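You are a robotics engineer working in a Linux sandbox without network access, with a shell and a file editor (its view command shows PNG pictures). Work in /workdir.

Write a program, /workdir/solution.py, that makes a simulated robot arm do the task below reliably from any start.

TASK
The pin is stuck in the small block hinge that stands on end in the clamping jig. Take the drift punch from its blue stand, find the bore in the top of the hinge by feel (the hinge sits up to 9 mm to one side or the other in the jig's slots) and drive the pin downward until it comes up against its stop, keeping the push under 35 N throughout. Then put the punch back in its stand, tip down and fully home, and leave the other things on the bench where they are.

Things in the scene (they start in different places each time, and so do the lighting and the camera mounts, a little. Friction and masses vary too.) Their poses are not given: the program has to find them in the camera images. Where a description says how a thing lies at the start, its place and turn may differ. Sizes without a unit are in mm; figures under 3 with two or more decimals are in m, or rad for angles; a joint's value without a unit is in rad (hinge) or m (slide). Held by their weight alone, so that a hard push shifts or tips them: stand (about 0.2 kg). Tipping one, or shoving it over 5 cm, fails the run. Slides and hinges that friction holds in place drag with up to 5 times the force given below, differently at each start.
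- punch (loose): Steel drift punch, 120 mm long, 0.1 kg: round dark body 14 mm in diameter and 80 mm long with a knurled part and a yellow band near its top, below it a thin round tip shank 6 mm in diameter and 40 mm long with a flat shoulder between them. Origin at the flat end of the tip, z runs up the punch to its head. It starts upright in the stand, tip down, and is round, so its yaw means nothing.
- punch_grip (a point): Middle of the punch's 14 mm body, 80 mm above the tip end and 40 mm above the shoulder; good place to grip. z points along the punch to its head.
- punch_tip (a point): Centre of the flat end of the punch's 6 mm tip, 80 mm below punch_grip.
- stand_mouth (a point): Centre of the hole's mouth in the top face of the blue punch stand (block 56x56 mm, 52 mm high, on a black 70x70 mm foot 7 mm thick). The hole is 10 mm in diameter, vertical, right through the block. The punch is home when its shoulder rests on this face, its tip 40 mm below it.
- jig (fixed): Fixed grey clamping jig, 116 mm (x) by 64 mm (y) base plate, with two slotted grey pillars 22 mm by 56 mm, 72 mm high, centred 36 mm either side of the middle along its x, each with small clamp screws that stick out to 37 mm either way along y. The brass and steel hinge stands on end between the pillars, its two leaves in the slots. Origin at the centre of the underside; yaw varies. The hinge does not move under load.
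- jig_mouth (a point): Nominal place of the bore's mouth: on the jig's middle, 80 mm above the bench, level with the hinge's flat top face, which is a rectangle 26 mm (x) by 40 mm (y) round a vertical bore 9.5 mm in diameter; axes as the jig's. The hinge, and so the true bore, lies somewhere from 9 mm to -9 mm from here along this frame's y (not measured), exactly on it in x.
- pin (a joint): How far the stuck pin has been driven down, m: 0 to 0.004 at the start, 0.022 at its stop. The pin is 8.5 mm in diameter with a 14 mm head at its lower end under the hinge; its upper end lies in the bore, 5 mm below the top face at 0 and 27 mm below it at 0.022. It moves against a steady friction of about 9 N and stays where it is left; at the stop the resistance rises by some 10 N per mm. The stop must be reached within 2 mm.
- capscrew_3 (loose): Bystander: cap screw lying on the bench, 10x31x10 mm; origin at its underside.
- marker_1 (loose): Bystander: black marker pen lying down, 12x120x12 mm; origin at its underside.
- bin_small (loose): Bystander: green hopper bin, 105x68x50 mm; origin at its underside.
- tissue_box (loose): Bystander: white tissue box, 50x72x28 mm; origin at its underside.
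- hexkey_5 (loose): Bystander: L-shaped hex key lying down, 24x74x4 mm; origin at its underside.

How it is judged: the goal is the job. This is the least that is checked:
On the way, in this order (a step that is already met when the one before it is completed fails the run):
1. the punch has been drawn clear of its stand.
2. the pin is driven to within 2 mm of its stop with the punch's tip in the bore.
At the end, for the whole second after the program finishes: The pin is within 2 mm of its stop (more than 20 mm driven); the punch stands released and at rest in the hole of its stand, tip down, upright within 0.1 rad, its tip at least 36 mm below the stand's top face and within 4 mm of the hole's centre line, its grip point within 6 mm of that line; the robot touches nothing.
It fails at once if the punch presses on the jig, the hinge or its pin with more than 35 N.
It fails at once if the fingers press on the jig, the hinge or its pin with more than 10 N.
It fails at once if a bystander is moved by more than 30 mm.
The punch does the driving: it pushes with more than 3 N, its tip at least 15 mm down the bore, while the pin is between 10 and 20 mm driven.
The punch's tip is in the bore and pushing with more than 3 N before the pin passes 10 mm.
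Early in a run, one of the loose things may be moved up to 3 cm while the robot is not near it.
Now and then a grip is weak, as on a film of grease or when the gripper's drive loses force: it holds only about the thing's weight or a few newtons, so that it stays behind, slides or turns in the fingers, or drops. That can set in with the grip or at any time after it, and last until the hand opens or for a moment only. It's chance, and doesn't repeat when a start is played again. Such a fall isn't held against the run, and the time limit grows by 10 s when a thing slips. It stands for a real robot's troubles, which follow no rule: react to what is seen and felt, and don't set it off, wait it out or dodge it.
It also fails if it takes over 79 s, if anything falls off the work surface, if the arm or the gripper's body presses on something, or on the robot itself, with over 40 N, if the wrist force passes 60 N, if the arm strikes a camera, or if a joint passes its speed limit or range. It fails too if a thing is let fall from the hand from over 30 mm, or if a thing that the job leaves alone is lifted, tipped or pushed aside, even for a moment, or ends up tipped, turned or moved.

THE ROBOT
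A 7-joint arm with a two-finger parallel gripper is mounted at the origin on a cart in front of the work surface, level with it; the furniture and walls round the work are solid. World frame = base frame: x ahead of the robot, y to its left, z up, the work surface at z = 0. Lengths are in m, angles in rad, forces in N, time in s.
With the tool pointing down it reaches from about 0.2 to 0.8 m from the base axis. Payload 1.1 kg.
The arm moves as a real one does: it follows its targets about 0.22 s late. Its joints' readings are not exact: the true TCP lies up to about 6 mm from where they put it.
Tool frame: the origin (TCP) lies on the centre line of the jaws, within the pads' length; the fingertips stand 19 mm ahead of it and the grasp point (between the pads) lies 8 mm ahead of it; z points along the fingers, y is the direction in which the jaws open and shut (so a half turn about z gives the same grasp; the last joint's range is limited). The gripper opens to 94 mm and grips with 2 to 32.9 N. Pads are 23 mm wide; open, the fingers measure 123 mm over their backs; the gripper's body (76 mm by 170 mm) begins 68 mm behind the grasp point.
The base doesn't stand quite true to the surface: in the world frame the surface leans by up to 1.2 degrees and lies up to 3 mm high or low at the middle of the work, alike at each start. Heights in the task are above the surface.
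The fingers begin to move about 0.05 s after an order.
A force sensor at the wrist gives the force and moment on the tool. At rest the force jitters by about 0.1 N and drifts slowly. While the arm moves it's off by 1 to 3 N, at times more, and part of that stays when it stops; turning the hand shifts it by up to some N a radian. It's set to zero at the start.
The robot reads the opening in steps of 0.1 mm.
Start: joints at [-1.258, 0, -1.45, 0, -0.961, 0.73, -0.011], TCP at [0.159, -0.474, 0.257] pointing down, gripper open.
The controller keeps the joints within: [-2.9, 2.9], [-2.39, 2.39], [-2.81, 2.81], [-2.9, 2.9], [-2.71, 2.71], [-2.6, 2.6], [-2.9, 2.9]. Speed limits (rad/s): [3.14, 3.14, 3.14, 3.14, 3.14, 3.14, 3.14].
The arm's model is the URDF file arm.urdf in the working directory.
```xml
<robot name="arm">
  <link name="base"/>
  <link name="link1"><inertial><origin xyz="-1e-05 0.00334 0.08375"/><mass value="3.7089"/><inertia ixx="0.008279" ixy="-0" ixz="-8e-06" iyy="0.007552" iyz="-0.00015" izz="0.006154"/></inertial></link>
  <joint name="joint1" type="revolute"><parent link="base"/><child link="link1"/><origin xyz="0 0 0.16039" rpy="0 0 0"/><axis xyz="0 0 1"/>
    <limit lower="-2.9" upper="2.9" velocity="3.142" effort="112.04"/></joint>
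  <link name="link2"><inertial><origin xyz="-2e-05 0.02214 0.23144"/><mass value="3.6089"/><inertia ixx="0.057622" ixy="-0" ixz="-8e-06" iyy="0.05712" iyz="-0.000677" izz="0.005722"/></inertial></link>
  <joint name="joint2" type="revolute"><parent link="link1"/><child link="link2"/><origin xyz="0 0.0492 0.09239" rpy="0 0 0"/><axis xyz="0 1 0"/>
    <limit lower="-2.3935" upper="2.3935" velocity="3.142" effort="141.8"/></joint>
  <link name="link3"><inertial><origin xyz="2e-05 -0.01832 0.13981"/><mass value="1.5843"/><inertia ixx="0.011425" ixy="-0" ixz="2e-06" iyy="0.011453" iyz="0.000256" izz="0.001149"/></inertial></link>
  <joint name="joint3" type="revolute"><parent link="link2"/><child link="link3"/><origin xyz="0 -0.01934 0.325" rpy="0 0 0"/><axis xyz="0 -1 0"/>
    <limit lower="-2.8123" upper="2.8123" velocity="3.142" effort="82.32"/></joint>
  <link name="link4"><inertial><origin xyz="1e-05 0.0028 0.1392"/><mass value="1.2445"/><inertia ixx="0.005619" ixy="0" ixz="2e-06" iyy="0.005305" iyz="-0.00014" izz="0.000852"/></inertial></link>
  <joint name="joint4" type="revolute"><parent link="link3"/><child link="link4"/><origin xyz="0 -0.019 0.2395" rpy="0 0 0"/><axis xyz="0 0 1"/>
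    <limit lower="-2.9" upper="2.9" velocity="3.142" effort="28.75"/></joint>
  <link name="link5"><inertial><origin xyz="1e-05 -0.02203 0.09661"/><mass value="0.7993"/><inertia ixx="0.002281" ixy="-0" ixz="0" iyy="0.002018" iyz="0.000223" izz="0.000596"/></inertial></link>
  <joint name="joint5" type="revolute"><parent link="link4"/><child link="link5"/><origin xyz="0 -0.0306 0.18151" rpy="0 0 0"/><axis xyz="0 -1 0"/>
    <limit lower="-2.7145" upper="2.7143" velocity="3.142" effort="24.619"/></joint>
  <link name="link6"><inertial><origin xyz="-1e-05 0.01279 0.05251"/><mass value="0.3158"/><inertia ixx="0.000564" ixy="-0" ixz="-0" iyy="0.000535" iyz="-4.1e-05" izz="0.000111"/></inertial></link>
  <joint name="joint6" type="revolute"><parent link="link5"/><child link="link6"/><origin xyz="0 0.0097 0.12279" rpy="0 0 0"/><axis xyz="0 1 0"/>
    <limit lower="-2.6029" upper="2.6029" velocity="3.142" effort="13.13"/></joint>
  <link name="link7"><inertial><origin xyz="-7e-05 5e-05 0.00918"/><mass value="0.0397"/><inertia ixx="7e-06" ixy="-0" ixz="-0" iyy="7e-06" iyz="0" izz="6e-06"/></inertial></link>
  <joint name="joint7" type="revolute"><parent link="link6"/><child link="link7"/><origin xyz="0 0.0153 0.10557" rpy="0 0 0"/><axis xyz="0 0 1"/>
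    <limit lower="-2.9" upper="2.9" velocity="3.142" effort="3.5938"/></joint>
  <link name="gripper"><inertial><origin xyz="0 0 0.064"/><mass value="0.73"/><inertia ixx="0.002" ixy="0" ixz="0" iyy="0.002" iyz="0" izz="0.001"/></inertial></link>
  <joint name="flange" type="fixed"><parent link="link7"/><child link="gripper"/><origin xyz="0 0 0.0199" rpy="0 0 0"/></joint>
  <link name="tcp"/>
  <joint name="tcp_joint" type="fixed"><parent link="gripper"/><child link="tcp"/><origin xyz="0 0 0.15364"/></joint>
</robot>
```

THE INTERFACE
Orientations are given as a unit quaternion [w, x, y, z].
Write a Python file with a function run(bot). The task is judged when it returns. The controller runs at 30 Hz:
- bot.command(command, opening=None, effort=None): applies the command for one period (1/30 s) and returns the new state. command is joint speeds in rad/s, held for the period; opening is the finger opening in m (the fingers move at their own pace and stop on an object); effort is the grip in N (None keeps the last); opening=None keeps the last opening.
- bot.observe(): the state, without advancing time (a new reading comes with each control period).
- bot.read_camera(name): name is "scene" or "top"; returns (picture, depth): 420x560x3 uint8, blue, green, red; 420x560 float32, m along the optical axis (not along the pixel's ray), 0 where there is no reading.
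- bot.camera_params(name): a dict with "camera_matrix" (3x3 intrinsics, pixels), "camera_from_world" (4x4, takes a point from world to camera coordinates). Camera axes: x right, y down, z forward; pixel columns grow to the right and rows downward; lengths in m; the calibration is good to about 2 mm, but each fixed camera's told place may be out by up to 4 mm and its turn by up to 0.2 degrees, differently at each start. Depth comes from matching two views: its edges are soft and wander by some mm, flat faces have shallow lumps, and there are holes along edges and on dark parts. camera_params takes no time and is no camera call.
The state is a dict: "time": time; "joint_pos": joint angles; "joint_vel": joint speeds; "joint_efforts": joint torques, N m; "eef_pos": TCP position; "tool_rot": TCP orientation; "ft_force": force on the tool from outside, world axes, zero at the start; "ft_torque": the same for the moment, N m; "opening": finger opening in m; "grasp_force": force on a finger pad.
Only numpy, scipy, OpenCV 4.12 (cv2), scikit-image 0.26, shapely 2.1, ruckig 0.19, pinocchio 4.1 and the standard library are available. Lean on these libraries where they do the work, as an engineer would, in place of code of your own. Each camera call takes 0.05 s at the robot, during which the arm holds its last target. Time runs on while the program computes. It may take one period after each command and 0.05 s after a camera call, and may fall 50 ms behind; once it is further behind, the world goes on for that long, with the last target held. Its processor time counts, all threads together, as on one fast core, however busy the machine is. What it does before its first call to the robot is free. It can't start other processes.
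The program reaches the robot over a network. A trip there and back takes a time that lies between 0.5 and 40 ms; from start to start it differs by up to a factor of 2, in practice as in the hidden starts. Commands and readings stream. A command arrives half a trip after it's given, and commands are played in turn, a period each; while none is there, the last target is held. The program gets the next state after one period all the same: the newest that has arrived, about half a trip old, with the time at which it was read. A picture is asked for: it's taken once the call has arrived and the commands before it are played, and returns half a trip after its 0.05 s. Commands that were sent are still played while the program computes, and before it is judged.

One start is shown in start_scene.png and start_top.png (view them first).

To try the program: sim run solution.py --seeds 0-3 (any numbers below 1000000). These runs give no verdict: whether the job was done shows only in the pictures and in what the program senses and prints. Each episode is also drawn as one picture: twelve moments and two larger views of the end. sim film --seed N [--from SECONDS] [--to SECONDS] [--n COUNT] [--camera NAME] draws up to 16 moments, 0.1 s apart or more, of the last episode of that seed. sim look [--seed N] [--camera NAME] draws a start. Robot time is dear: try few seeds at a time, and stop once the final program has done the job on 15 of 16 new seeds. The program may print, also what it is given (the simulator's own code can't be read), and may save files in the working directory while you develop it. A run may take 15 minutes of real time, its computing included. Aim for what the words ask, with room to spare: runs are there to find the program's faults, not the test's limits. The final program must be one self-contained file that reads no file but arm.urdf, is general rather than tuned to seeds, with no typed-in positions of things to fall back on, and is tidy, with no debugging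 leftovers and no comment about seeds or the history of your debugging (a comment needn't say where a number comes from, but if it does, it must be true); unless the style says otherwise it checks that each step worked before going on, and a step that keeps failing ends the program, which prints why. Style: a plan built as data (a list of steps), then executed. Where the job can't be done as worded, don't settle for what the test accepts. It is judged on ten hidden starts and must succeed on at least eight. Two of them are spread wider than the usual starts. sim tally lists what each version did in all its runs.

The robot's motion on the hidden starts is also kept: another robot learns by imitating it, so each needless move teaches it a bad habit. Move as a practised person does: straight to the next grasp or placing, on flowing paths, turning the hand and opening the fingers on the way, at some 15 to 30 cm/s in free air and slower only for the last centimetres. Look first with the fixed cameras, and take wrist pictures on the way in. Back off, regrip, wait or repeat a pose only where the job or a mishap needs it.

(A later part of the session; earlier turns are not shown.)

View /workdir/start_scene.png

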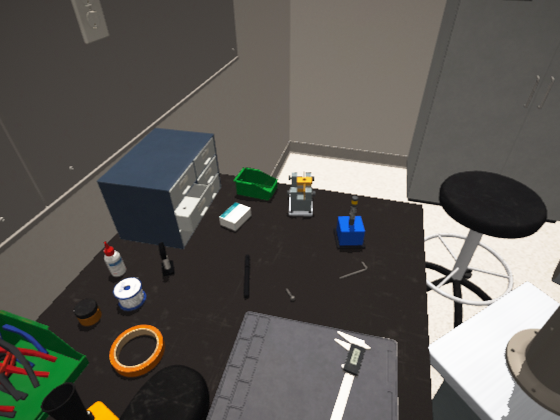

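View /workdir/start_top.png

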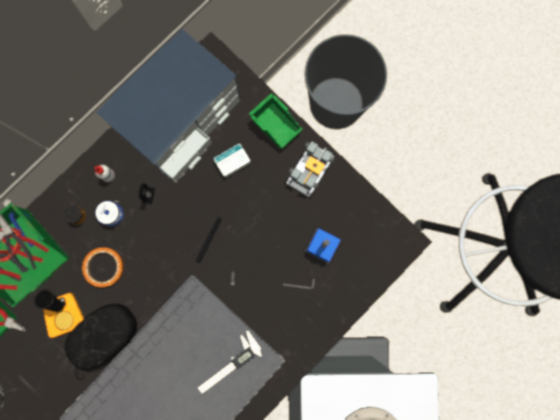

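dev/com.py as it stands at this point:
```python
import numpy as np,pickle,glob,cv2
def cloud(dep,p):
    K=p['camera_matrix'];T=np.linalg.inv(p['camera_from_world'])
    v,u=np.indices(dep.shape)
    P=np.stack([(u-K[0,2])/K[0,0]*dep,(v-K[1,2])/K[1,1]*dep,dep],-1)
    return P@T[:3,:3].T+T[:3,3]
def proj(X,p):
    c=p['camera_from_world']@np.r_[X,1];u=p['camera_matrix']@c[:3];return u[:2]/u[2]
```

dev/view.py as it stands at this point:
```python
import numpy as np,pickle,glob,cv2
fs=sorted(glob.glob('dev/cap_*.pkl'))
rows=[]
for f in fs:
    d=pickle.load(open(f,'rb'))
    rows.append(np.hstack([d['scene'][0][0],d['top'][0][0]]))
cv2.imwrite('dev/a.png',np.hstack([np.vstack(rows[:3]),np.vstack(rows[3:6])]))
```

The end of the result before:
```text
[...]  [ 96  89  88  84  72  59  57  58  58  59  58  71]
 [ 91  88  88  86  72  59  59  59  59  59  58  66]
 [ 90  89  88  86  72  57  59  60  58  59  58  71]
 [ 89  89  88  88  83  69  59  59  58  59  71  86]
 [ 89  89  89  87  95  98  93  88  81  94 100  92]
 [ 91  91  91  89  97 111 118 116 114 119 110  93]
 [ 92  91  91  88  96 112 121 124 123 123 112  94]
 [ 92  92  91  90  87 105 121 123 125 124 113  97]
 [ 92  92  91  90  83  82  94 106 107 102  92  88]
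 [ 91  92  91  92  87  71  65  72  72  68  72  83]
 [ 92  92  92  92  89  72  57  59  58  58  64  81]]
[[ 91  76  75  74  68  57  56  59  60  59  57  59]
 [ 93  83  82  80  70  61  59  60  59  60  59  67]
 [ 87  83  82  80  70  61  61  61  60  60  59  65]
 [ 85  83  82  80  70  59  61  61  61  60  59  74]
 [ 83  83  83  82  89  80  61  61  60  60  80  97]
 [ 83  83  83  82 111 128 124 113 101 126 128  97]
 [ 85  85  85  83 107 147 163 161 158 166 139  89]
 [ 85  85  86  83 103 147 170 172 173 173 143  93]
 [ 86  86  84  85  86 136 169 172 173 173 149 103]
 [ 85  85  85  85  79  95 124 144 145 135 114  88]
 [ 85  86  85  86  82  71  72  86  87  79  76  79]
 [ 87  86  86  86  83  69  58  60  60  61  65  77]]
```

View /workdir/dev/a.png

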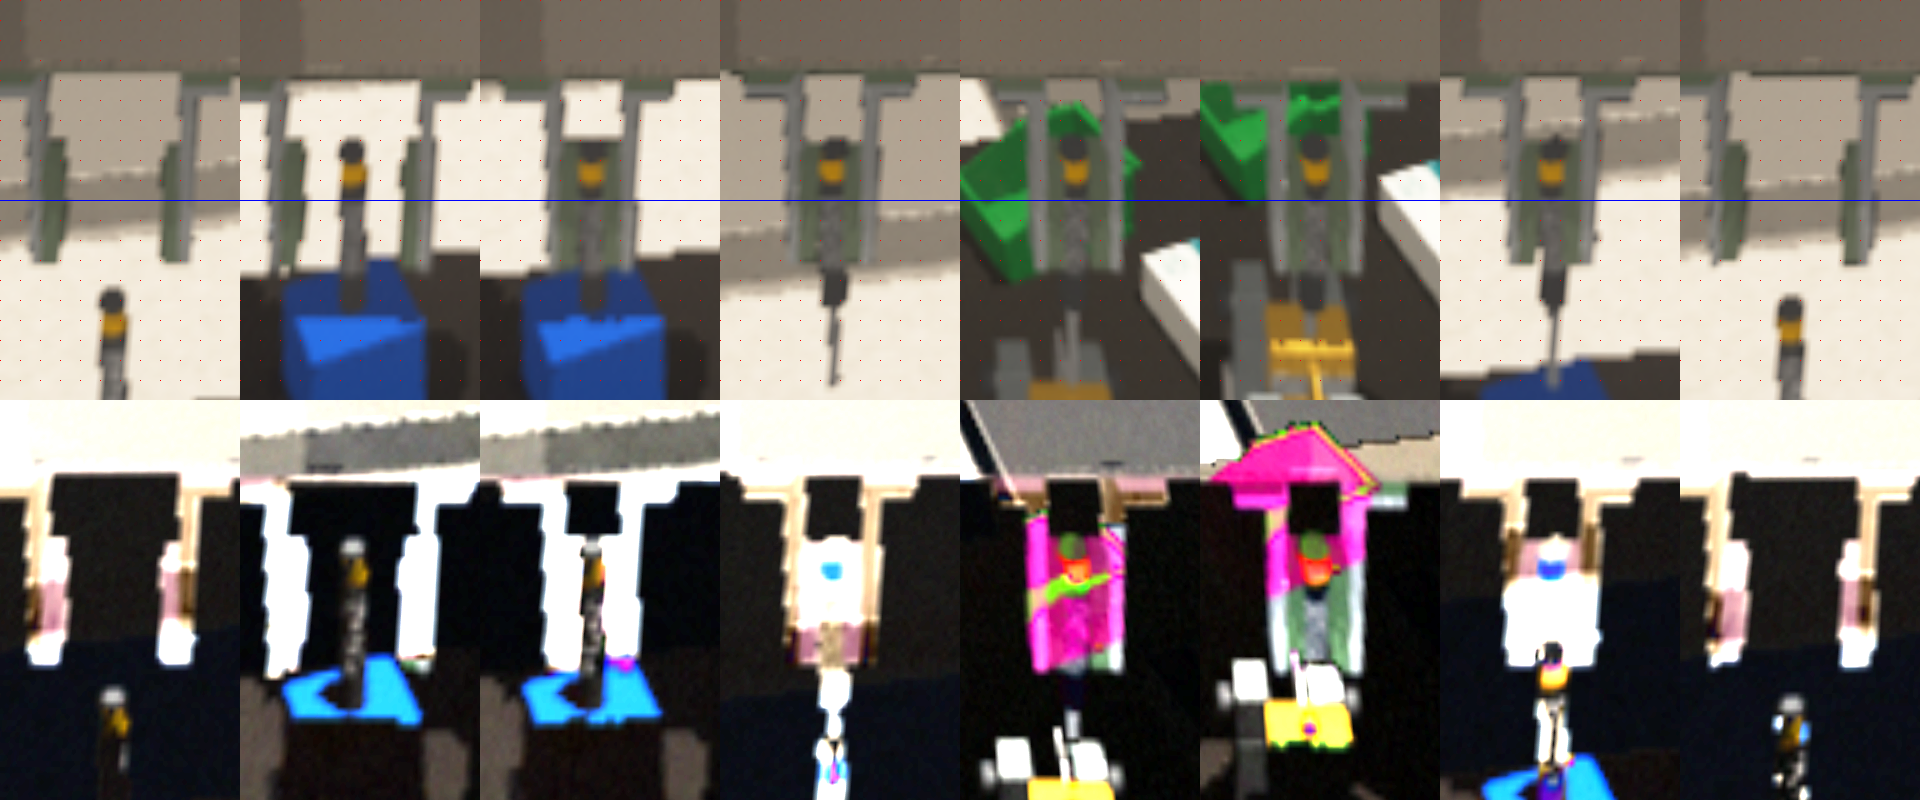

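```bash
cd /workdir; cat > solution.py <<'E'
"""Drive the stuck pin out of the hinge with the drift punch, then put the punch back.

The fixed cameras give the stand and the hinge. The punch's yellow band, seen by the scene
camera, tells where the punch is in the hand and whether it has slid. The wrist force finds
the bore and the pin's stop. The job is a list of steps (build_plan) that run() executes.
Units are m, rad, N and s.
"""
from collections import Counter, deque
from dataclasses import dataclass
from typing import Callable

import cv2
import numpy as np
import pinocchio as pin
import ruckig
from scipy import ndimage
from scipy.interpolate import BSpline

# The things. Places on the punch are measured from its tip.
PUNCH_LENGTH = 0.120
PUNCH_RADIUS = 0.007
SHANK_LENGTH = 0.040
GRIP_POINT = 0.080
BAND_POINT = 0.1045
BAND_FRONT = 0.0055         # from the axis to the middle of the band's visible half
STAND_HEIGHT = 0.052
STAND_WIDTH = 0.056
HINGE_HEIGHT = 0.080
STOP_DEPTH = 0.027          # of the pin's upper end, at its stop

# The robot.
DT = 1 / 30
GRASP_AHEAD = 0.008
FINGERTIP_AHEAD = 0.019
FINGER_THICKNESS = 0.0145
PAD_WIDTH = 0.023
GRIP_FORCE = 32.9
OPENING = 0.050
JOINT_LIMITS = np.array([2.9, 2.39, 2.81, 2.9, 2.71, 2.6, 2.9])
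JOINT_SPEED = 2.4
LAG_PERIODS = 7
LEAD_TIME = 0.08            # targets run this far ahead along a path, to offset the lag

# The way of working.
REACH = (0.2, 0.85)
TRAVEL_SPEED = 0.28
TOUCH_SPEED = 0.013
TOUCH_FORCE = 2.5
PUSH_LIMIT = 30.0
HOVER = 0.045               # height of the tip over a hole when the aim is checked
CARRY_HEIGHT = 0.140        # of the tip over the bench
ENTERED = 0.003             # a tip this far below a face is in the hole
SEARCH_RADIUS = 0.009
SEARCH_PITCH = 0.0026
SEARCH_SPEED = 0.009
MAX_TRIES = 4


class Setback(Exception):
    """A step did not work."""


class PunchLost(Setback):
    """The punch is neither in the hand nor where the step expected it."""


def unit(vector):
    return vector / np.linalg.norm(vector)


def across(vector, axis):
    """The part of a vector at right angles to a unit axis."""
    return vector - axis * (vector @ axis)


def grid(xs, ys):
    return np.stack(np.meshgrid(xs, ys), axis=-1)


# ---------------------------------------------------------------------------------- seeing

@dataclass
class Bench:
    """The work surface, z = slope . (x, y) + level."""
    slope: np.ndarray
    level: float

    @property
    def up(self):
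        return unit(np.append(-self.slope, 1.0))

    def height(self, points):
        return points[..., 2] - points[..., :2] @ self.slope - self.level

    def point(self, xy, height):
        z = np.asarray(xy @ self.slope + self.level + height)
        return np.concatenate([xy, z[..., None]], axis=-1)


class View:
    """One picture with its depth and camera geometry."""

    def __init__(self, bot, name, bench=None):
        self.picture, self.depth = bot.read_camera(name)
        params = bot.camera_params(name)
        self.intrinsics = np.asarray(params["camera_matrix"])
        pose = np.asarray(params["camera_from_world"])
        self.rotation = pose[:3, :3]
        self.eye = -self.rotation.T @ pose[:3, 3]
        self.bench = bench
        self.blue, self.green, self.red = cv2.split(self.picture.astype(np.float32))

    def project(self, points):
        pixels = (points - self.eye) @ (self.intrinsics @ self.rotation).T
        return pixels[..., :2] / pixels[..., 2:]

    def rays(self, pixels):
        xy = (pixels - self.intrinsics[:2, 2]) / np.diag(self.intrinsics)[:2]
        return np.concatenate([xy, np.ones_like(xy[..., :1])], axis=-1) @ self.rotation

    def cloud(self, mask):
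        """Pixels and world points of the masked depth readings."""
        rows, cols = np.nonzero(mask & (self.depth > 0))
        pixels = np.c_[cols, rows]
        return pixels, self.eye + self.rays(pixels) * self.depth[rows, cols, None]

    def on_level(self, pixels, height):
        """Where the pixels' rays are at this height over the bench."""
        rays = self.rays(pixels)
        climb = rays[..., 2] - rays[..., :2] @ self.bench.slope
        return self.eye + rays * ((height - self.bench.height(self.eye)) / climb)[..., None]

    def sample(self, channel, points):
        pixels = self.project(points)
        return ndimage.map_coordinates(channel, [pixels[..., 1], pixels[..., 0]], order=1)

    def colour_mask(self, hues, saturation, value):
        hsv = cv2.cvtColor(self.picture, cv2.COLOR_BGR2HSV)
        return cv2.inRange(hsv, (hues[0], saturation, value), (hues[1], 255, 255)) > 0

    def yellowness(self):
        return self.red - 1.4 * self.blue

    def change_from(self, other):
        return cv2.absdiff(self.picture, other.picture).max(axis=2).astype(np.float32)


def fit_bench(view, centre, radius):
    """Fit a plane to the bare bench within a radius of a place."""
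    sparse = np.zeros(view.depth.shape, bool)
    sparse[::2, ::2] = True
    pixels, points = view.cloud(sparse)
    colours = view.picture[pixels[:, 1], pixels[:, 0]].astype(float)
    near = np.linalg.norm(points[:, :2] - centre, axis=1) < radius
    near &= (abs(points[:, 2]) < 0.025) & (colours.max(axis=1) < 110)
    if near.sum() < 200:
        raise Setback("the bench is not in view")
    points, colours = points[near], colours[near]
    points = points[abs(colours - np.median(colours, axis=0)).max(axis=1) < 16]
    design = np.c_[points[:, :2], np.ones(len(points))]
    keep = np.ones(len(points), bool)
    for tolerance in (0.010, 0.007, 0.006, 0.006):
        plane = np.linalg.lstsq(design[keep], points[keep, 2], rcond=None)[0]
        keep = abs(design @ plane - points[:, 2]) < tolerance
    return Bench(plane[:2], plane[2])


def patches(view, mask, height, max_size):
    """The bench coordinates of each patch of the mask that lies at a height, within reach."""
    count, labels, stats, _ = cv2.connectedComponentsWithStats(mask.astype(np.uint8))
    pixels, points = view.cloud(mask)
    pixels = pixels[abs(view.bench.height(points) - height) < 0.012]
    label = labels[pixels[:, 1], pixels[:, 0]]
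    for index in np.nonzero(np.bincount(label, minlength=count) >= 25)[0]:
        xy = view.on_level(pixels[label == index], height)[:, :2]
        if np.ptp(xy, axis=0).max() < max_size and REACH[0] < np.hypot(*xy.mean(0)) < REACH[1]:
            yield xy


def fit_stand_top(view, pose):
    """Refine (x, y, yaw) of the stand's square top on its edges; also the share of edge found."""
    along = np.tile(np.linspace(-0.75, 0.75, 10), 4)[:, None]
    channel = view.blue * np.clip((view.blue - view.red) / 40, 0, 1)
    pose = np.array(pose)
    for reach in (4.5, 3.0, 2.0, 2.0):
        angles = pose[2] + np.repeat(np.arange(4) * np.pi / 2, 10)
        normals = np.c_[np.cos(angles), np.sin(angles)]
        arms = (normals + along * normals[:, ::-1] * [-1, 1]) * STAND_WIDTH / 2
        offsets = np.arange(-reach, reach + 0.1, 0.25) * 0.002
        lines = pose[:2] + arms[:, None] + offsets[:, None] * normals[:, None]
        profiles = view.sample(channel, view.bench.point(lines, STAND_HEIGHT))
        falls = np.maximum(profiles[:, :-4] - profiles[:, 4:], 0)
        peaks = falls.max(axis=1)
        weights = np.maximum(falls - 0.6 * peaks[:, None], 0)
        edges = weights @ offsets[2:-2] / (weights.sum(axis=1) + 1e-9)
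        spin = arms[:, 0] * normals[:, 1] - arms[:, 1] * normals[:, 0]
        design = np.c_[normals, spin, np.ones(len(spin))]     # the last term takes up blur
        trust = strength = np.minimum(peaks / 20, 1)
        for _ in range(4):
            change = np.linalg.lstsq(design * trust[:, None], edges * trust, rcond=None)[0]
            misfit = edges - design @ change
            trust = strength / np.hypot(1, misfit / 0.001)
        pose += change[:3]
    return pose, np.mean((abs(misfit) < 0.002) & (peaks > 8))


def find_stand(view):
    """The middle of the blue stand's top face, or None."""
    fits = []
    for xy in patches(view, view.colour_mask((98, 122), 90, 70), STAND_HEIGHT, 0.12):
        centre, size, angle = cv2.minAreaRect(xy.astype(np.float32))
        if min(size) > 0.7 * STAND_WIDTH:
            fits += [fit_stand_top(view, (*centre, np.radians(angle + turn)))
                     for turn in (0, -20, 20)]
    pose, quality = max(fits, key=lambda fit: fit[1], default=(None, 0))
    return view.bench.point(pose[:2], STAND_HEIGHT) if quality > 0.55 else None


def find_bore(view):
    """The bore's mouth, a dark spot ringed by brass at the hinge's height, or None."""
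    steps = np.arange(-0.030, 0.0301, 0.001)
    offsets = grid(steps, steps)
    ring = abs(np.linalg.norm(grid(np.arange(-9, 10), np.arange(-9, 10)), axis=-1) - 8.5) < 0.5
    brass = view.red + view.green - view.blue
    best, mouth = 20.0, None
    for xy in patches(view, view.colour_mask((10, 38), 70, 90), HINGE_HEIGHT, 0.10):
        points = view.bench.point(np.median(xy, axis=0) + offsets, HINGE_HEIGHT)
        face = view.sample(brass, points)
        rim = ndimage.minimum_filter(face, footprint=ring, mode="constant")
        contrast = rim - ndimage.uniform_filter(face, 3)
        spot = np.unravel_index(contrast.argmax(), contrast.shape)
        if contrast[spot] > best:
            best, mouth = contrast[spot], points[spot]
            shade = view.sample(view.red + view.green, points)
            for _ in range(3):
                distance = np.linalg.norm(points - mouth, axis=-1)
                darkness = np.median(shade[abs(distance - 0.009) < 0.001]) - shade
                darkness *= distance < 0.008
                weights = np.clip(darkness / darkness.max(), 0.15, 0.7) - 0.15
                mouth = np.tensordot(weights, points, 2) / weights.sum()
    return mouth


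def find_band(view, expected, axis, sideways, lengthways):
    """The point of the punch's axis behind its yellow band, or None.

    The band is looked for round the expected point, and placed on the plane through that
    point that holds the axis and faces the camera.
    """
    facing = unit(across(view.eye - expected, axis))
    steps = grid(np.arange(-sideways, sideways, 0.0007), np.arange(*lengthways, 0.0007))
    points = expected + steps @ np.array([np.cross(axis, facing), axis])
    yellow = view.sample(view.yellowness(), points + BAND_FRONT * facing)
    labels, _ = ndimage.label(yellow > 30)
    found = []
    for index, box in enumerate(ndimage.find_objects(labels), 1):
        blob = labels == index
        if 60 < blob.sum() < 650 and max(blob[box].shape) < 32:
            weights = np.clip(yellow / yellow[blob].max(), 0.15, 0.55) - 0.15
            weights *= ndimage.binary_dilation(blob, iterations=3)
            found.append(np.tensordot(weights, points, 2) / weights.sum())
    return min(found, key=lambda point: np.linalg.norm(point - expected), default=None)
E
cat > dev/fake.py <<'E'
import sys;sys.path.insert(0,'/workdir')
class Fake:
    def __init__(s,d):s.d=d
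    def read_camera(s,n):return s.d[n][:2]
    def camera_params(s,n):return s.d[n][2]
E
cat > dev/v7.py <<'E'
from com import *
from fake import *
from solution import *
import time
np.set_printoptions(suppress=True,precision=1)
for f in sorted(glob.glob('dev/cap_*.pkl')):
    d=pickle.load(open(f,'rb'));o={};t=time.time()
    for n in('top','scene'):
        v=View(Fake({n:(*d[n][0],d[n+'_p'])}),n);v.bench=fit_bench(v,np.zeros(2),.85)
        S=find_stand(v);J=find_bore(v);v.bench=fit_bench(v,(S+J)[:2]/2,.3);S=find_stand(v);J=find_bore(v)
        o[n]=np.r_[S,J];print(n,np.degrees(v.bench.slope)*100,end=' ')
    up=v.bench.up;X=S+up*(BAND_POINT-.04);B=find_band(v,X,up,.02,(-.03,.03));los=unit(across(S-v.eye,up));F=np.array([np.cross(up,los),los,up])
    e=(o['top']-o['scene'])*1e3;print('TOP-SCENE',F@e[:3],F@(e[3:]-e[:3]),'band',F@(B-X)*1e3,time.time()-t)
E
python dev/v7.py
cat > dev/ik.py <<'E'
import pinocchio as pin,numpy as np
np.set_printoptions(suppress=True,precision=2)
m=pin.buildModelFromUrdf('arm.urdf');d=m.createData();f=m.getFrameId('tcp')
q0=np.array([-1.258, 0, -1.45, 0, -0.961, 0.73, -0.011])
def ik(q,p,R):
    q=q.copy()
    for i in range(2):
        J=pin.computeFrameJacobian(m,d,q,f,pin.LOCAL_WORLD_ALIGNED);M=pin.updateFramePlacement(m,d,f)
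        Ji=J.T@np.linalg.inv(J@J.T+1e-5*np.eye(6));pull=.03*(q0-q)*[0,1,1,1,1,1,0]*(i==0)
        q+=pull+Ji@(np.r_[p-M.translation,pin.log3(R@M.rotation.T)]-J@pull)
    return q
def go(q,a,b):
    mx=0;st=0
    for s in np.linspace(0,1,80):
        x=a+(b-a)*s;q1=ik(q,x[:3],pin.rpy.rpyToMatrix(np.pi,x[4],x[3]));st=max(st,abs(q1-q).max());q=q1;mx=np.maximum(mx,abs(q))
    return q,mx,st
A=np.array([.159,-.474,.257,1.894,0])
for a in(0,15,30,45):
  for flip in(0,1):
    sg=1-2*flip;r=[]
    for h in np.arange(0,6.28,.785):
        yaw=.3+(h+np.pi*flip-.3)%(2*np.pi)
        B=np.array([.5,.15,.02,yaw,sg*np.radians(a)]);q,m1,s1=go(q0,A,B);B2=B+[0,0,.15,0,0];q,_,_=go(q,B,B2)
        C=np.array([.45,0,.1,2.25+np.pi*flip,sg*np.radians(a-90)]);q,m2,s2=go(q,B2,C)
        r.append('%.1f/%.2f'%((np.maximum(m1,m2)-[2.9, 2.39, 2.81, 2.9, 2.71, 2.6, 2.9]).max(),max(s1,s2)))
    print(a,flip,r,q)
E
python dev/ik.py
```

```text
top [-40.4  40.1] scene [-23.6  41.1] TOP-SCENE [-1.1 -0.5 -0.1] [ 3.4  0.1 -0.6] band [-0.6 -0.   3.7] 0.23782634735107422
top [-32.6  35.7] scene [-16.2  48.2] TOP-SCENE [1.5 8.6 2.3] [ 2.2  1.1 -1.2] band [0.2 0.  3.5] 0.14703798294067383
top [-26.6  10.5] scene [-9.6 16.8] TOP-SCENE [-3.3  1.6  0.2] [-0.2  0.2 -0.3] band [-0.1  0.   4.3] 0.12777137756347656
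top [-22.2  19.6] scene [-39.9  50.8] TOP-SCENE [6.  3.6 2.1] [-0.1  0.5 -1.5] band [ 0.8 -0.   3.6] 0.14801907539367676
top [-26.2  34.8] scene [-43.8  29.4] TOP-SCENE [-3.5 -2.3 -6.9] [2.1 1.3 0.5] band [-0.1 -0.   3.9] 0.1606893539428711
top [-28.7  29.4] scene [-33.9  25. ] TOP-SCENE [-3.9 -0.8 -2.2] [1.2 1.6 0.2] band [ 0.1 -0.   4.3] 0.11040377616882324
0 0 ['-0.0/0.07', '-0.3/0.05', '-0.8/0.03', '-0.8/0.02', '-0.8/0.02', '-0.8/0.03', '-0.8/0.04', '-0.8/0.06'] [-0.45  1.03 -1.09  0.74 -0.97  1.49  0.62]
0 1 ['-0.4/0.07', '-0.4/0.05', '-0.4/0.03', '-0.4/0.03', '-0.0/0.04', '-0.2/0.46', '-0.3/0.21', '-0.4/0.12'] [-0.45  1.04 -1.06  0.75 -1.02  1.44 -2.52]
15 0 ['0.0/0.07', '-0.2/0.04', '-0.8/0.04', '-0.7/0.03', '-0.7/0.03', '-0.7/0.03', '-0.7/0.05', '-0.6/0.05'] [-0.43  0.87 -1.15  0.62 -0.99  1.31  0.57]
15 1 ['-0.3/0.06', '-0.3/0.04', '-0.3/0.03', '-0.3/0.03', '-0.1/0.06', '-0.3/0.18', '-0.3/0.13', '-0.3/0.09'] [-0.43  0.88 -1.14  0.62 -1.02  1.29 -2.57]
30 0 ['0.0/0.06', '-0.1/0.05', '-0.6/0.04', '-0.6/0.03', '-0.5/0.03', '-0.5/0.05', '-0.6/0.05', '-0.5/0.06'] [-0.39  0.69 -1.25  0.51 -0.99  1.13  0.55]
30 1 ['-0.3/0.06', '-0.3/0.04', '-0.3/0.03', '-0.3/0.03', '-0.2/0.07', '-0.3/0.12', '-0.3/0.10', '-0.3/0.07'] [-0.39  0.69 -1.25  0.51 -1.    1.12 -2.59]
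45 0 ['0.0/0.07', '-0.1/0.06', '-0.5/0.05', '-0.5/0.04', '-0.3/0.07', '-0.3/0.06', '-0.5/0.05', '-0.4/0.06'] [-0.34  0.5  -1.38  0.41 -0.98  0.96  0.56]
45 1 ['-0.3/0.05', '-0.3/0.04', '-0.3/0.03', '-0.3/0.03', '-0.3/0.06', '-0.3/0.10', '-0.3/0.08', '-0.3/0.07'] [-0.34  0.5  -1.38  0.41 -0.98  0.95 -2.58]
```

```bash
cd /workdir; sed -i 's/^BAND_POINT = 0.1045/BAND_POINT = 0.1084/; s/^PAD_WIDTH = 0.023/BODY_FRONT = 0.027          # from the jaws'"'"' centre line to the flat side of the body/' solution.py; cat >> solution.py <<'E'


def hand_error(view, empty, position, rotation, opening):
    """How far from the given pose the camera sees the open hand, at right angles to its fingers.

    The tool's x faces the camera. The fingers' outlines against the picture without the arm
    give the error along y, the depth of the body's side the error along x.
    """
    error = np.zeros(3)
    ys = np.arange(-0.07, 0.07, 0.0005)
    points = position + grid(ys, np.arange(-0.02, 0.015, 0.002)) @ rotation[:, 1:].T
    cover = np.clip(view.sample(view.change_from(empty), points) / 25, 0, 1).mean(axis=0)
    ridges = ndimage.gaussian_filter1d(cover, 10) - ndimage.gaussian_filter1d(cover, 30)
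    shifts = np.arange(-0.014, 0.014, 0.00025)
    finger = (opening + FINGER_THICKNESS) / 2
    left, right = (np.interp(shifts + side * finger, ys, ridges) for side in (-1, 1))
    best = np.argmax(left + right)
    if min(left[best], right[best]) > 0.15:
        error[1] = shifts[best]
    patch = grid(np.arange(-0.05, 0.05, 0.004), np.arange(-0.125, -0.085, 0.004))
    pixels = view.project(position + BODY_FRONT * rotation[:, 0] + patch @ rotation[:, 1:].T)
    pixels = np.clip(pixels.round().astype(int), 0, np.array(view.depth.shape[::-1]) - 1)
    body = view.eye + view.rays(pixels) * view.depth[pixels[..., 1], pixels[..., 0], None]
    front = np.median((body - position) @ rotation[:, 0]) - BODY_FRONT
    if abs(front) < 0.014:
        error[0] = front
    return rotation @ error


def find_lying_punch(views, empties):
    return None


# ---------------------------------------------------------------------------------- moving

POINTING_DOWN = np.diag([1.0, -1.0, -1.0])


def frame(axis, front):
    """A rotation with z along the axis and x toward the front."""
    x = unit(across(front, axis))
    return np.column_stack([x, np.cross(axis, x), axis])


def to_rotation(attitude):
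    """The tool's rotation for an attitude: (lean about x, lean about y, heading)."""
    heading, lean = attitude * [0, 0, 1], attitude * [1, 1, 0]
    return pin.exp3(heading) @ pin.exp3(lean) @ POINTING_DOWN


def to_attitude(rotation, position):
    """The attitude of a rotation, its heading wound so that the last joint stays in range."""
    w, x, y, z = np.roll(pin.Quaternion(rotation @ POINTING_DOWN).coeffs(), 1)
    azimuth = np.arctan2(position[1], position[0])
    heading = azimuth + (2 * np.arctan2(z, w) - azimuth) % (2 * np.pi)
    lean = pin.log3(pin.exp3(np.array([0, 0, -heading])) @ rotation @ POINTING_DOWN)
    return np.array([lean[0], lean[1], heading])


def timing(max_rate, max_change):
    """Progress from 0 to 1 and its rate, for each period of a jerk-limited move."""
    request, trajectory = ruckig.InputParameter(1), ruckig.Trajectory(1)
    request.current_position, request.target_position = [0.0], [1.0]
    request.max_velocity, request.max_acceleration = [max_rate], [max_change]
    request.max_jerk = [6 * max_change]
    ruckig.Ruckig(1).calculate(request, trajectory)
    for moment in np.arange(DT, trajectory.duration + DT, DT):
        progress, rate, _ = trajectory.at_time(min(moment, trajectory.duration))
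        yield progress[0], rate[0]


class Arm:
    """Tool-pose targets turned into joint speeds, and the latest readings."""

    def __init__(self, bot):
        self.bot = bot
        self.model = pin.buildModelFromUrdf("arm.urdf")
        self.data = self.model.createData()
        self.tcp = self.model.getFrameId("tcp")
        self.state = bot.observe()
        self.joints = np.array(self.state["joint_pos"])
        self.posture = self.joints.copy()
        self.position, rotation = self.pose()
        self.attitude = to_attitude(rotation, self.position)
        self.opening = None
        self.holding = False
        self.forces = deque([np.zeros(3)], maxlen=6)
        self.force_zero = np.zeros(3)

    def pose(self):
        """The tool's position and rotation as the joints read."""
        w, x, y, z = self.state["tool_rot"]
        return np.array(self.state["eef_pos"]), pin.Quaternion(w, x, y, z).normalized().matrix()

    def force(self):
        return np.mean(list(self.forces)[-2:], axis=0) - self.force_zero

    def tare(self):
        self.force_zero = np.mean(self.forces, axis=0)

    def step(self, position=None, attitude=None):
        """Send one period's target; the spare joint drifts toward the starting posture."""
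        position = self.position if position is None else position
        attitude = self.attitude if attitude is None else attitude
        stride = 10 * np.linalg.norm(position - self.position)
        stride += np.linalg.norm(attitude - self.attitude)
        pull = min(stride, 0.05) * (self.posture - self.joints) * [0, 1, 1, 1, 1, 1, 0]
        rotation, joints = to_rotation(attitude), self.joints + pull
        for _ in range(3):
            jacobian = pin.computeFrameJacobian(self.model, self.data, joints, self.tcp,
                                                pin.LOCAL_WORLD_ALIGNED)
            tool = pin.updateFramePlacement(self.model, self.data, self.tcp)
            error = np.r_[position - tool.translation, pin.log3(rotation @ tool.rotation.T)]
            joints += jacobian.T @ np.linalg.solve(jacobian @ jacobian.T + 1e-5 * np.eye(6), error)
        speeds = (np.clip(joints, 0.03 - JOINT_LIMITS, JOINT_LIMITS - 0.03) - self.joints) / DT
        speeds /= max(1.0, abs(speeds).max() / JOINT_SPEED)
        self.joints += speeds * DT
        self.position, self.attitude = position, attitude
        self.state = self.bot.command(speeds, opening=self.opening, effort=GRIP_FORCE)
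        self.forces.append(np.array(self.state["ft_force"]))
        if self.holding and self.state["opening"] < 1.4 * PUNCH_RADIUS:
            self.holding = False
            raise PunchLost("the punch has slipped out of the fingers")

    def wait(self, seconds):
        for _ in range(round(seconds / DT)):
            self.step()

    def settle(self, speed):
        """Wait, briefly, until the lagging arm is slower than this."""
        for _ in range(20):
            before = self.pose()[0]
            self.step()
            here = self.pose()[0]
            near = np.linalg.norm(here - self.position) < 0.005
            if near and np.linalg.norm(here - before) < speed * DT:
                return

    def move(self, corners, rotation=None, speed=TRAVEL_SPEED, turn_after=0.0):
        """Follow a smooth curve that rounds the corners and ends at the last one.

        The hand turns to the new rotation on the way, once it has gone turn_after.
        """
        control = np.array([self.position, *corners])
        degree = min(2, len(corners))
        knots = np.pad(np.linspace(0, 1, len(control) - degree + 1), degree, mode="edge")
        curve = BSpline(knots, control, degree)(np.linspace(0, 1, 200))
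        arc = np.r_[0, np.cumsum(np.linalg.norm(np.diff(curve, axis=0), axis=1) + 1e-7)]
        start = self.attitude
        turn = 0 * start if rotation is None else to_attitude(rotation, corners[-1]) - start
        begin = min(turn_after / arc[-1], 0.5)
        span = max(arc[-1], 0.25 * np.linalg.norm(turn) / (1 - begin), 0.002)
        for progress, rate in timing(speed / span, 0.6 / span):
            progress = min(progress + LEAD_TIME * rate, 1.0)
            share = max(progress - begin, 0) / (1 - begin)
            self.step(np.array([np.interp(progress * arc[-1], arc, xs) for xs in curve.T]),
                      start + turn * share ** 2 * (3 - 2 * share))

    def open(self, opening):
        self.holding, self.opening = False, opening

    def grip(self):
        """Close the fingers and check that the punch's body is between them."""
        self.opening = 0.0
        widths = deque(maxlen=3)
        for period in range(40):
            self.step()
            widths.append(self.state["opening"])
            if period > 4 and np.ptp(widths) < 0.0003:
                break
        if abs(widths[-1] - 2 * PUNCH_RADIUS) > 0.003:
            raise PunchLost(f"the fingers closed to {1000 * widths[-1]:.1f} mm, not on the punch")
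        self.holding = True


# ---------------------------------------------------------------------------------- the job

@dataclass
class Hole:
    """The stand's hole or the hinge's bore."""
    seen: np.ndarray        # its mouth, where the scene camera has it
    offset: np.ndarray      # the scene camera's coordinates less the arm's, hereabouts
    press: float            # force for feeling over its face
    range_share: float      # how much of a band seen too high is put down to distance
    rest_depth: float       # how deep the tip of a punch left in it would be

    @property
    def mouth(self):
        return self.seen - self.offset


class Job:
    """What is known about the scene and about the punch in the hand."""

    def __init__(self, bot):
        self.bot = bot
        self.arm = Arm(bot)
        self.start = self.arm.position
        self.empties = {}       # the first view of each camera, without the arm
        self.view = None        # the scene camera's latest view
        self.top_offset = None  # the top camera's coordinates less the scene camera's
        self.bench = self.up = None
        self.holes = {}
        self.lying = None       # (band, axis) of a punch lying on the bench
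        self.tip = self.axis = self.front = None    # of the held punch, in the tool frame
        self.probe = None
        self.pin_driven = False

    def look(self):
        """Take a scene picture; returns the tool's pose at that moment."""
        before = self.arm.pose()[0]
        self.view = View(self.bot, "scene", self.empties["scene"].bench)
        self.arm.state = self.bot.observe()
        position, rotation = self.arm.pose()
        return (before + position) / 2, rotation

    def toward_camera(self, point):
        return unit(across(self.view.eye - point, self.up))

    def note_grip(self, tip, axis, front):
        """Record where the punch just gripped is in the hand; the jaws have centred it."""
        position, rotation = self.arm.pose()
        self.tip = rotation.T @ (tip - position) * [1, 0, 1]
        self.axis, self.front = np.array(axis, float), np.array(front, float)

    def tip_now(self):
        position, rotation = self.arm.pose()
        return position + rotation @ self.tip

    def depth(self, hole):
        return (hole.mouth - self.tip_now()) @ self.up

    def band_error(self, hole):
        """Look at the held punch: how far its band is from where it should be, or None."""
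        position, rotation = self.look()
        expected = position + rotation @ (self.tip + BAND_POINT * self.axis) + hole.offset
        band = find_band(self.view, expected, self.up, 0.022, (-0.062, 0.042))
        return None if band is None else band - expected

    def measure_slide(self, hole):
        """How far the punch has slid toward its head since the last look; allows for it."""
        error = self.band_error(hole)
        slide = 0.0 if error is None else error @ self.up
        if abs(slide) < 0.002:
            return 0.0
        self.tip = self.tip + slide * self.axis
        return slide

    def note_face(self, hole, depth=0.0):
        """The tip is known to be at this depth: move the mouth along the line of sight to suit."""
        sight = hole.seen - self.view.eye
        hole.offset = hole.offset + sight * (self.depth(hole) - depth) / (sight @ self.up)

    def follow_stand(self):
        """Update the stand's place from the latest view if it has been moved."""
        stand, seen = self.holes["stand"], find_stand(self.view)
        if seen is not None and np.linalg.norm(seen - stand.seen) > 0.003:
            stand.seen = seen


class Probe:
    """Small motions of the upright punch, with joint friction trimmed out sideways."""

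    def __init__(self, job):
        self.job = job
        self.reach = to_rotation(job.arm.attitude) @ job.tip
        tip = job.arm.position + self.reach
        self.aim, self.level = across(tip, job.up), tip @ job.up
        self.aims = deque([self.aim], maxlen=LAG_PERIODS)
        self.trim = np.zeros(3)
        self.speed = 0.0

    def step(self, speed, toward=None, side_speed=0.03):
        """Go down at a speed while steering toward a point, or else giving way to side forces."""
        job = self.job
        if toward is None:
            side = across(job.arm.force(), job.up)
            self.trim += 0.0008 * DT * side * max(0, 1 - 2.5 / (np.linalg.norm(side) + 1e-9))
        else:
            way = across(toward, job.up) - self.aim
            self.aim = self.aim + way / max(1.0, np.linalg.norm(way) / (side_speed * DT))
            self.aims.append(self.aim)
            self.trim += 2.5 * DT * (self.aims[0] - across(job.tip_now(), job.up))
        self.trim /= max(1.0, np.linalg.norm(self.trim) / 0.004)
        self.speed = min(speed, max(self.speed, 0) + 0.6 * DT)
        self.level -= self.speed * DT
        job.arm.step(self.aim + self.trim + self.level * job.up - self.reach)

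    def stop(self, preload):
        """Take back the lead that the target has on the arm, but for a preload."""
        self.level = max(self.level, self.job.tip_now() @ self.job.up - preload)
        self.speed = 0.0

    def hold_place(self):
        self.aim = across(self.job.tip_now(), self.job.up)
        self.aims.extend([self.aim] * LAG_PERIODS)

    def lower(self, hole, slow_at, max_depth, toward):
        """Go down, slowly from one depth on, until the tip touches (True) or is at another."""
        job = self.job
        for _ in range(round(8 / DT)):
            if job.arm.force() @ job.up > TOUCH_FORCE + 40 * max(self.speed - TOUCH_SPEED, 0):
                self.stop(0.002)
                return True
            if job.depth(hole) > max_depth:
                return False
            gap = self.level - hole.mouth @ job.up + slow_at
            self.step(np.clip(6 * gap, TOUCH_SPEED, 0.12), toward)
        raise Setback("the punch does not go down")


def regrip(job, hole):
    """Renew a slipping grip while the punch stands on its tip."""
    arm = job.arm
    job.probe.stop(0.0005)
    job.probe.step(0.0)
    arm.wait(0.3)
    tip, slid = job.tip_now(), GRASP_AHEAD + GRIP_POINT - job.tip[2]
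    arm.open(2 * PUNCH_RADIUS + 0.004)
    arm.wait(0.17)
    if job.axis[2] and slid > 0.012:
        arm.move([arm.position + slid * job.up])
        arm.wait(0.1)
    arm.grip()
    job.note_grip(tip, job.axis, job.front)
    job.measure_slide(hole)
    job.probe = Probe(job)


def spiral(centre, first, second):
    """Points a period apart on a spiral out from the centre."""
    angle = 0.0
    while (radius := SEARCH_PITCH * angle / (2 * np.pi)) < SEARCH_RADIUS:
        yield centre + radius * (np.cos(angle) * first + np.sin(angle) * second)
        angle += SEARCH_SPEED * DT / max(radius, 0.002)


def search_face(job, hole):
    """Slide the tip over the face, pressing lightly, until it drops into the hole."""
    probe, arm, up = job.probe, job.arm, job.up
    front = job.toward_camera(hole.seen)
    for point in spiral(hole.mouth, front, np.cross(up, front)):
        while True:
            press = arm.force() @ up
            probe.step(0.0007 * (hole.press - press), point, 1.2 * SEARCH_SPEED)
            if job.depth(hole) > 0.0007:
                probe.hold_place()
                probe.lower(hole, -1.0, ENTERED, None)
                if job.depth(hole) > ENTERED - 0.001:
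                    return
                job.note_face(hole)
            elif np.linalg.norm(across(arm.force(), up)) > max(press, 0) + 4:
                job.note_face(hole, 2 * ENTERED)    # held by a wall, so it is in the hole already
                return
            if np.linalg.norm(across(point, up) - probe.aim) < 1e-4:
                break
    raise Setback("no hole was felt")


def standing_punch(job, hole):
    """(tip, axis) of a punch standing in the hole, in the scene camera's coordinates, or None."""
    tip = hole.seen - hole.rest_depth * job.up
    expected = tip + BAND_POINT * job.up
    band = find_band(job.view, expected, job.up, 0.05, (-0.035, 0.035))
    if band is None:
        return None
    sight = band - job.view.eye
    band = band + sight * ((expected - band) @ job.up) / (sight @ job.up)
    if hole is job.holes["stand"]:
        return band - BAND_POINT * job.up, job.up
    return tip, unit(band - tip)


# ---------------------------------------------------------------------------------- the steps

def survey(job):
    """Find the bench, the stand and the bore with both fixed cameras."""
    found = {}
    for name in ("top", "scene"):
        view = job.empties[name] = View(job.bot, name)
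        view.bench = fit_bench(view, np.zeros(2), REACH[1])
        found[name] = [find_stand(view), find_bore(view)]
    places = []
    for thing, *seen in zip(("stand", "hinge"), found["top"], found["scene"]):
        seen = [point for point in seen if point is not None]
        if not seen:
            raise Setback(f"the {thing} is not in view")
        places.append(seen[0])
    for name, view in job.empties.items():
        view.bench = fit_bench(view, np.mean(places, axis=0)[:2], 0.3)
        points = [place if point is None else point for point, place in zip(found[name], places)]
        found[name] = view.on_level(view.project(np.array(points)),
                                    np.array([STAND_HEIGHT, HINGE_HEIGHT]))
    top, scene = found["top"], found["scene"]
    if np.linalg.norm(top - scene, axis=1).max() > 0.025:
        raise Setback("the cameras disagree")
    benches = [view.bench for view in job.empties.values()]
    job.bench = Bench(np.mean([b.slope for b in benches], axis=0),
                      np.mean([b.level for b in benches]))
    job.up, job.view, job.top_offset = job.bench.up, job.empties["scene"], top[0] - scene[0]
    stand = job.bench.point((top[0] + scene[0])[:2] / 2, STAND_HEIGHT)
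    hinge = job.bench.point((stand + top[1] - top[0])[:2], HINGE_HEIGHT)
    job.holes = {"stand": Hole(scene[0], scene[0] - stand, 4.0, 0.15, SHANK_LENGTH),
                 "hinge": Hole(scene[1], scene[1] - hinge, 6.0, 0.45, 0.007)}


def take(job, where):
    """Reach over the standing punch, line the hand up with it by sight, and grip it."""
    arm, hole = job.arm, job.holes[where]
    tip, axis = standing_punch(job, hole) or (hole.seen - hole.rest_depth * job.up, job.up)
    clear = PUNCH_LENGTH + FINGERTIP_AHEAD + 0.012
    arm.open(OPENING)
    for _ in range(MAX_TRIES):
        rotation = frame(axis, job.toward_camera(tip)) @ POINTING_DOWN
        over = tip - hole.offset + clear * axis
        distance = np.linalg.norm(across(over - arm.position, job.up))
        arm.move([over + min(0.3 * distance, 0.07) * axis, over], rotation)
        arm.settle(0.03)
        position, rotation = job.look()
        earlier, punch = tip, standing_punch(job, hole)
        if punch is None:
            raise PunchLost(f"the punch is not in the {where}")
        tip, axis = punch
        if np.linalg.norm(tip - earlier) < 0.01:
            break
    if where == "stand" and np.linalg.norm(across(tip - hole.seen, job.up)) > 0.003:
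        hole.seen = tip + SHANK_LENGTH * job.up
    error = hand_error(job.view, job.empties["scene"], position + hole.offset, rotation,
                       arm.state["opening"])
    for each in job.holes.values():
        each.offset = each.offset + error
    tip = tip - hole.offset
    arm.move([tip + (clear - 0.01) * axis, tip + (GRIP_POINT + GRASP_AHEAD) * axis],
             frame(axis, job.toward_camera(tip + hole.offset)) @ POINTING_DOWN)
    arm.settle(0.03)
    arm.grip()
    job.note_grip(tip, axis=(0, 0, -1), front=(1, 0, 0))


def carry(job, where):
    """Draw the punch out, bring it upright over the hole, and correct the aim by sight."""
    arm, hole, up = job.arm, job.holes[where], job.up
    if where == "stand":
        job.follow_stand()
    rotation = frame(up, job.toward_camera(hole.seen)) @ frame(job.axis, job.front).T
    goal = hole.mouth + HOVER * up - rotation @ job.tip
    axis = to_rotation(arm.attitude) @ job.axis
    if axis @ up > 0.7 and np.linalg.norm(across(goal - arm.position, up)) < 0.03:
        arm.move([goal], rotation)
    else:
        level = CARRY_HEIGHT + job.tip @ -job.axis
        rise, fall = (point + (level - job.bench.height(point)) * up
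                      for point in (arm.position, goal))
        out = arm.position + 0.05 * (axis if axis @ up > 0.7 else up)
        arm.move([out, rise + across(out - rise, up), fall, goal], rotation, turn_after=0.08)
    arm.settle(0.012)
    arm.tare()
    error = job.band_error(hole)
    if error is not None:
        rise = error @ up
        hole.offset = hole.offset + across(error, up)
        if abs(rise) > 0.004:
            job.tip = job.tip + rise * job.axis
        else:
            sight = hole.seen + (HOVER + BAND_POINT) * up - job.view.eye
            hole.offset = hole.offset + rise * (up - hole.range_share * sight / (sight @ up))
    job.probe = Probe(job)


def enter(job, where):
    """Lower the tip at the hole; if it meets the face instead, feel for the hole."""
    hole = job.holes[where]
    if job.depth(hole) < ENTERED:
        job.probe.lower(hole, -0.005, ENTERED + 0.001, hole.mouth)
    if job.depth(hole) < ENTERED:
        job.measure_slide(hole)
    if job.depth(hole) < ENTERED:
        job.note_face(hole)
        search_face(job, hole)


def push(job, hole):
    """Push down under force control; True if the punch came up against something firm."""
    sliding, depths, start = [], deque(maxlen=9), job.depth(hole)
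    for _ in range(round(25 / DT)):
        force = np.linalg.norm(job.arm.force())
        depths.append(job.depth(hole))
        advance = depths[-1] - depths[0] if len(depths) == depths.maxlen else np.nan
        if advance > 0.0004 and force > TOUCH_FORCE:
            sliding.append(force)
        friction = np.percentile(sliding, 70) if len(sliding) > 15 else PUSH_LIMIT
        enough = min(friction + 10, PUSH_LIMIT)
        if advance < 0.0003 and force > enough - 2:
            return True
        slack = depths[-1] > max(start + 0.003, 0.013) and force < 4.5
        if slack or depths[-1] > STOP_DEPTH + 0.007:
            return False
        job.probe.step(min(TOUCH_SPEED, 0.0009 * (enough - force), 0.00045 * (PUSH_LIMIT - force)))
    return False


def drive_pin(job):
    """Push until the resistance rises at the stop, and check by sight that the tip got there."""
    hole = job.holes["hinge"]
    start = job.depth(hole)
    firm = push(job, hole)
    job.probe.stop(0.002)
    job.probe.step(0.0)
    slide = job.measure_slide(hole)
    depth = job.depth(hole)
    hole.rest_depth = np.clip(depth, hole.rest_depth, STOP_DEPTH)
    if slide > 0:
        regrip(job, hole)
        raise Setback(f"the punch slid {1000 * slide:.0f} mm in the fingers")
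    if not firm:
        raise Setback("the pin's stop was not felt")
    if depth < STOP_DEPTH - 0.006:
        if depth - start < 0.002 and depth < 2 * ENTERED:
            job.note_face(hole)
        raise Setback(f"the punch is blocked {1000 * depth:.0f} mm down")
    job.pin_driven, hole.rest_depth = True, STOP_DEPTH


def seat(job):
    """Lower the punch until its shoulder rests on the stand, and check that by sight."""
    hole = job.holes["stand"]
    job.probe.lower(hole, SHANK_LENGTH - 0.004, SHANK_LENGTH + 0.004, None)
    job.probe.stop(0.001)
    job.probe.step(0.0)
    slide = job.measure_slide(hole)
    depth = job.depth(hole)
    if depth < SHANK_LENGTH - 0.008:
        if slide > 0:
            regrip(job, hole)
        if depth < 2 * ENTERED:
            job.note_face(hole)
        raise Setback(f"the punch is only {1000 * depth:.0f} mm into the stand")


def let_go(job):
    """Open, draw the hand back, and check that the punch stands home."""
    arm, hole = job.arm, job.holes["stand"]
    arm.open(OPENING)
    arm.wait(0.2)
    arm.move([arm.position - 0.075 * to_rotation(arm.attitude)[:, 2]])
    job.look()
    punch = standing_punch(job, hole)
    if punch is None or np.linalg.norm(across(punch[0] - hole.seen, job.up)) > 0.008:
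        raise PunchLost("the punch does not stand home")


def rise_clear(job):
    """Lift the hand over the punch's head and point it down again."""
    arm = job.arm
    high = job.bench.point(arm.position[:2], 0.2)
    arm.move([high], frame(job.up, job.toward_camera(high)) @ POINTING_DOWN, turn_after=0.04)


def find_punch(job):
    """Look for the punch after losing it; returns the plan from there."""
    arm = job.arm
    arm.open(OPENING)
    if job.bench.height(arm.position) < 0.15:
        rise_clear(job)
    arm.settle(0.03)
    job.look()
    job.follow_stand()
    for where, hole in job.holes.items():
        punch = standing_punch(job, hole)
        tip = hole.seen - hole.rest_depth * job.up
        if punch and np.linalg.norm(punch[0] - tip) < 0.01 and punch[1] @ job.up > 0.87:
            return build_plan(where, job.pin_driven)
    aside = job.bench.point((job.start + job.holes["stand"].mouth)[:2] / 2, 0.24)
    if np.linalg.norm(aside - arm.position) > 0.01:
        arm.move([job.bench.point(arm.position[:2], 0.24), aside],
                 frame(job.up, job.toward_camera(aside)) @ POINTING_DOWN)
    arm.settle(0.03)
    job.look()
    views = {"scene": job.view, "top": View(job.bot, "top", job.empties["top"].bench)}
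    job.lying = find_lying_punch(views, job.empties)
    raise Setback("the punch is nowhere to be seen")


# ---------------------------------------------------------------------------------- the plan

@dataclass
class Step:
    name: str
    action: Callable        # action(job, *args); it may return a new plan to go on with
    args: tuple = ()
    back: int = 0           # how many steps to go back when this one fails


TAKE_FROM_STAND = [Step("take the punch from the stand", take, ("stand",))]
TAKE_FROM_HINGE = [Step("take the punch from the hinge", take, ("hinge",))]
DRIVE = [
    Step("carry the punch to the hinge", carry, ("hinge",)),
    Step("feel for the bore", enter, ("hinge",), back=1),
    Step("drive the pin", drive_pin, back=1),
]
PUT_BACK = [
    Step("carry the punch to the stand", carry, ("stand",)),
    Step("feel for the stand's hole", enter, ("stand",), back=1),
    Step("seat the punch", seat, back=1),
    Step("let go", let_go),
]
RECOVER = [Step("find the punch", find_punch)]


def build_plan(punch_at, pin_driven):
    """The steps that finish the job from where the punch is."""
    if punch_at == "hinge":
        return TAKE_FROM_HINGE + ([] if pin_driven else DRIVE) + PUT_BACK
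    return [] if pin_driven else TAKE_FROM_STAND + DRIVE + PUT_BACK


def run(bot):
    cv2.setNumThreads(1)
    job = Job(bot)
    plan = [Step("survey the bench", survey)] + build_plan("stand", pin_driven=False)
    index, failures = 0, Counter()
    while index < len(plan):
        step = plan[index]
        try:
            new_plan = step.action(job, *step.args)
            plan, index = (plan, index + 1) if new_plan is None else (new_plan, 0)
        except Setback as setback:
            print(f"{step.name}: {setback}")
            failures[step.name] += 1
            if failures[step.name] >= MAX_TRIES:
                print(f"Giving up: '{step.name}' failed {MAX_TRIES} times.")
                return
            lost = isinstance(setback, PunchLost)
            plan, index = (RECOVER, 0) if lost else (plan, index - step.back)
    print("The pin is at its stop and the punch is home.")
E
cat > dev/wrap.py <<'E'

# ---- development wrapper: logging and fault injection
import pickle, time as _time
_run=run
class Tap:
    def __init__(s,bot): s.b=bot;s.log=[];s.pics=[];s.tag='';s.job=None;s.t0=0;s.fault=None
    def observe(s): return s.b.observe()
    def camera_params(s,n): return s.b.camera_params(n)
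    def read_camera(s,n):
        a=s.b.observe();r=s.b.read_camera(n);s.pics.append((s.tag,a,{n:(*r,s.b.camera_params(n))},s.b.observe()));return r
    def command(s,v,opening=None,effort=None):
        opening,effort=inject(s,opening,effort)
        st=s.b.command(v,opening=opening,effort=effort);j=s.job
        s.log.append(dict(st,p=j.arm.position,tag=s.tag,f0=j.arm.force_zero,tip=None if j.tip is None else j.tip.copy(),mouth={k:h.mouth for k,h in j.holes.items()}));return st
def inject(s,o,e): return o,e
def run(bot):
    np.set_printoptions(suppress=True,precision=1)
    t=Tap(bot);G=globals();notes=[]
    J=Job.__init__
    def ji(self,b): J(self,b);t.job=self
    Job.__init__=ji
    def wrap(st):
        f=st.action
        def g(job,*a):
            t.tag=f.__name__+''.join(x[0] for x in a);t.t0=job.arm.state['time'];n=len(t.log)
            try: return f(job,*a)
            finally:
                x=''
                if f.__name__ in('enter','drive_pin','seat') and job.tip is not None:
                    h=job.holes['hinge' if f.__name__=='drive_pin' or a==('hinge',) else 'stand'];fr=job.toward_camera(h.seen)
                    F=[np.linalg.norm(l['ft_force']-l['f0']) for l in t.log[n:]] or [0]
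                    x='%s F%.0f/%.0f'%(np.array([np.cross(job.up,fr),fr,job.up])@(job.tip_now()-h.mouth)*1e3,np.median(F),max(F))
                notes.append('%s@%.1f %s'%(t.tag,job.arm.state['time'],x))
        st.action=g
    for L in G.values():
        if isinstance(L,list) and L and isinstance(L[0],Step):
            for st in L:
                if st.action.__name__!='g': wrap(st)
    he=hand_error
    def he2(v,e,p,R,o):
        r=he(v,e,p,R,o);notes.append('hand%s'%(R.T@r*1e3)[:2]);return r
    G['hand_error']=he2
    be=Job.band_error
    def be2(j,h):
        r=be(j,h);notes.append('band None' if r is None else 'band%s'%(np.array([np.cross(j.up,j.toward_camera(h.seen))@r,j.up@r])*1e3));return r
    Job.band_error=be2
    sf=search_face
    def sf2(j,h): notes.append('SEARCH');return sf(j,h)
    G['search_face']=sf2
    try: _run(t)
    finally:
        name='/workdir/dev/log_%d.pkl'%(_time.time_ns()//1000);print(' | '.join(notes),name[13:],'mingrip %.0f'%min([l['grasp_force'] for l in t.log if l['tag'][:5] in('carry','enter','drive')] or [0]))
        pickle.dump((t.log,t.pics),open(name,'wb'))
E
cat > dev/go.sh <<'E'
#!/bin/sh
cd /workdir; cat solution.py dev/wrap.py $2 > dev/t.py; sim run dev/t.py --seeds $1
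E
chmod +x dev/go.sh; dev/go.sh 1-2
```

```text
seed 1: ran (21.09 s, 0.76 s of it while the program computed)
  peaks (forces smoothed over 0.04 s; joint_speed as a share of its limit): {'wrist_N': 21.28, 'joint_speed': 0.23}
  printed:
    The pin is at its stop and the punch is home.
    hand[-0.1  2.3] | takes@4.5  | band[-1.6 -0.1] | carryh@7.4  | enterh@9.1 [ 1.3 -1.2 -4.4] F0/2 | band[-0.4  1.2] | drive_pin@12.7 [ -0.2  -2.8 -27.4] F13/23 | band[ 0.9 -0.6] | carrys@15.3  | enters@17.1 [-0.4  0.5 -4.3] F1/1 | band[0.3 0.8] | seat@18.5 [ -1.    0.6 -40.6] F1/9 | let_go@19.7  log_1799219641212142.pkl mingrip 33
seed 2: ran (25.62 s, 0.59 s of it while the program computed)
  peaks (forces smoothed over 0.04 s; joint_speed as a share of its limit): {'wrist_N': 21.24, 'joint_speed': 0.23}
  printed:
    let go: the punch does not stand home
    The pin is at its stop and the punch is home.
    hand[-1.6  2.3] | takes@4.6  | band[-2.2  0.8] | carryh@7.2  | enterh@8.9 [ 0.7 -0.7 -4.4] F1/2 | band[-0.1  0.8] | drive_pin@12.4 [ -0.   -2.7 -27.1] F12/22 | band[ 0.5 -0. ] | carrys@14.9  | band[-0.2 -0.2] | SEARCH | enters@21.6 [ 8.7  5.  -3.2] F1/10 | band[-0.1 -0.1] | seat@22.9 [  8.2   4.  -39.6] F1/8 | let_go@24.1  | find_punch@24.2  log_1799219648455579.pkl mingrip 33
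seed 1 drawn, picture: /workdir/pics/film_9_1.png
seed 2 drawn, picture: /workdir/pics/film_9_2.png
2 run
```

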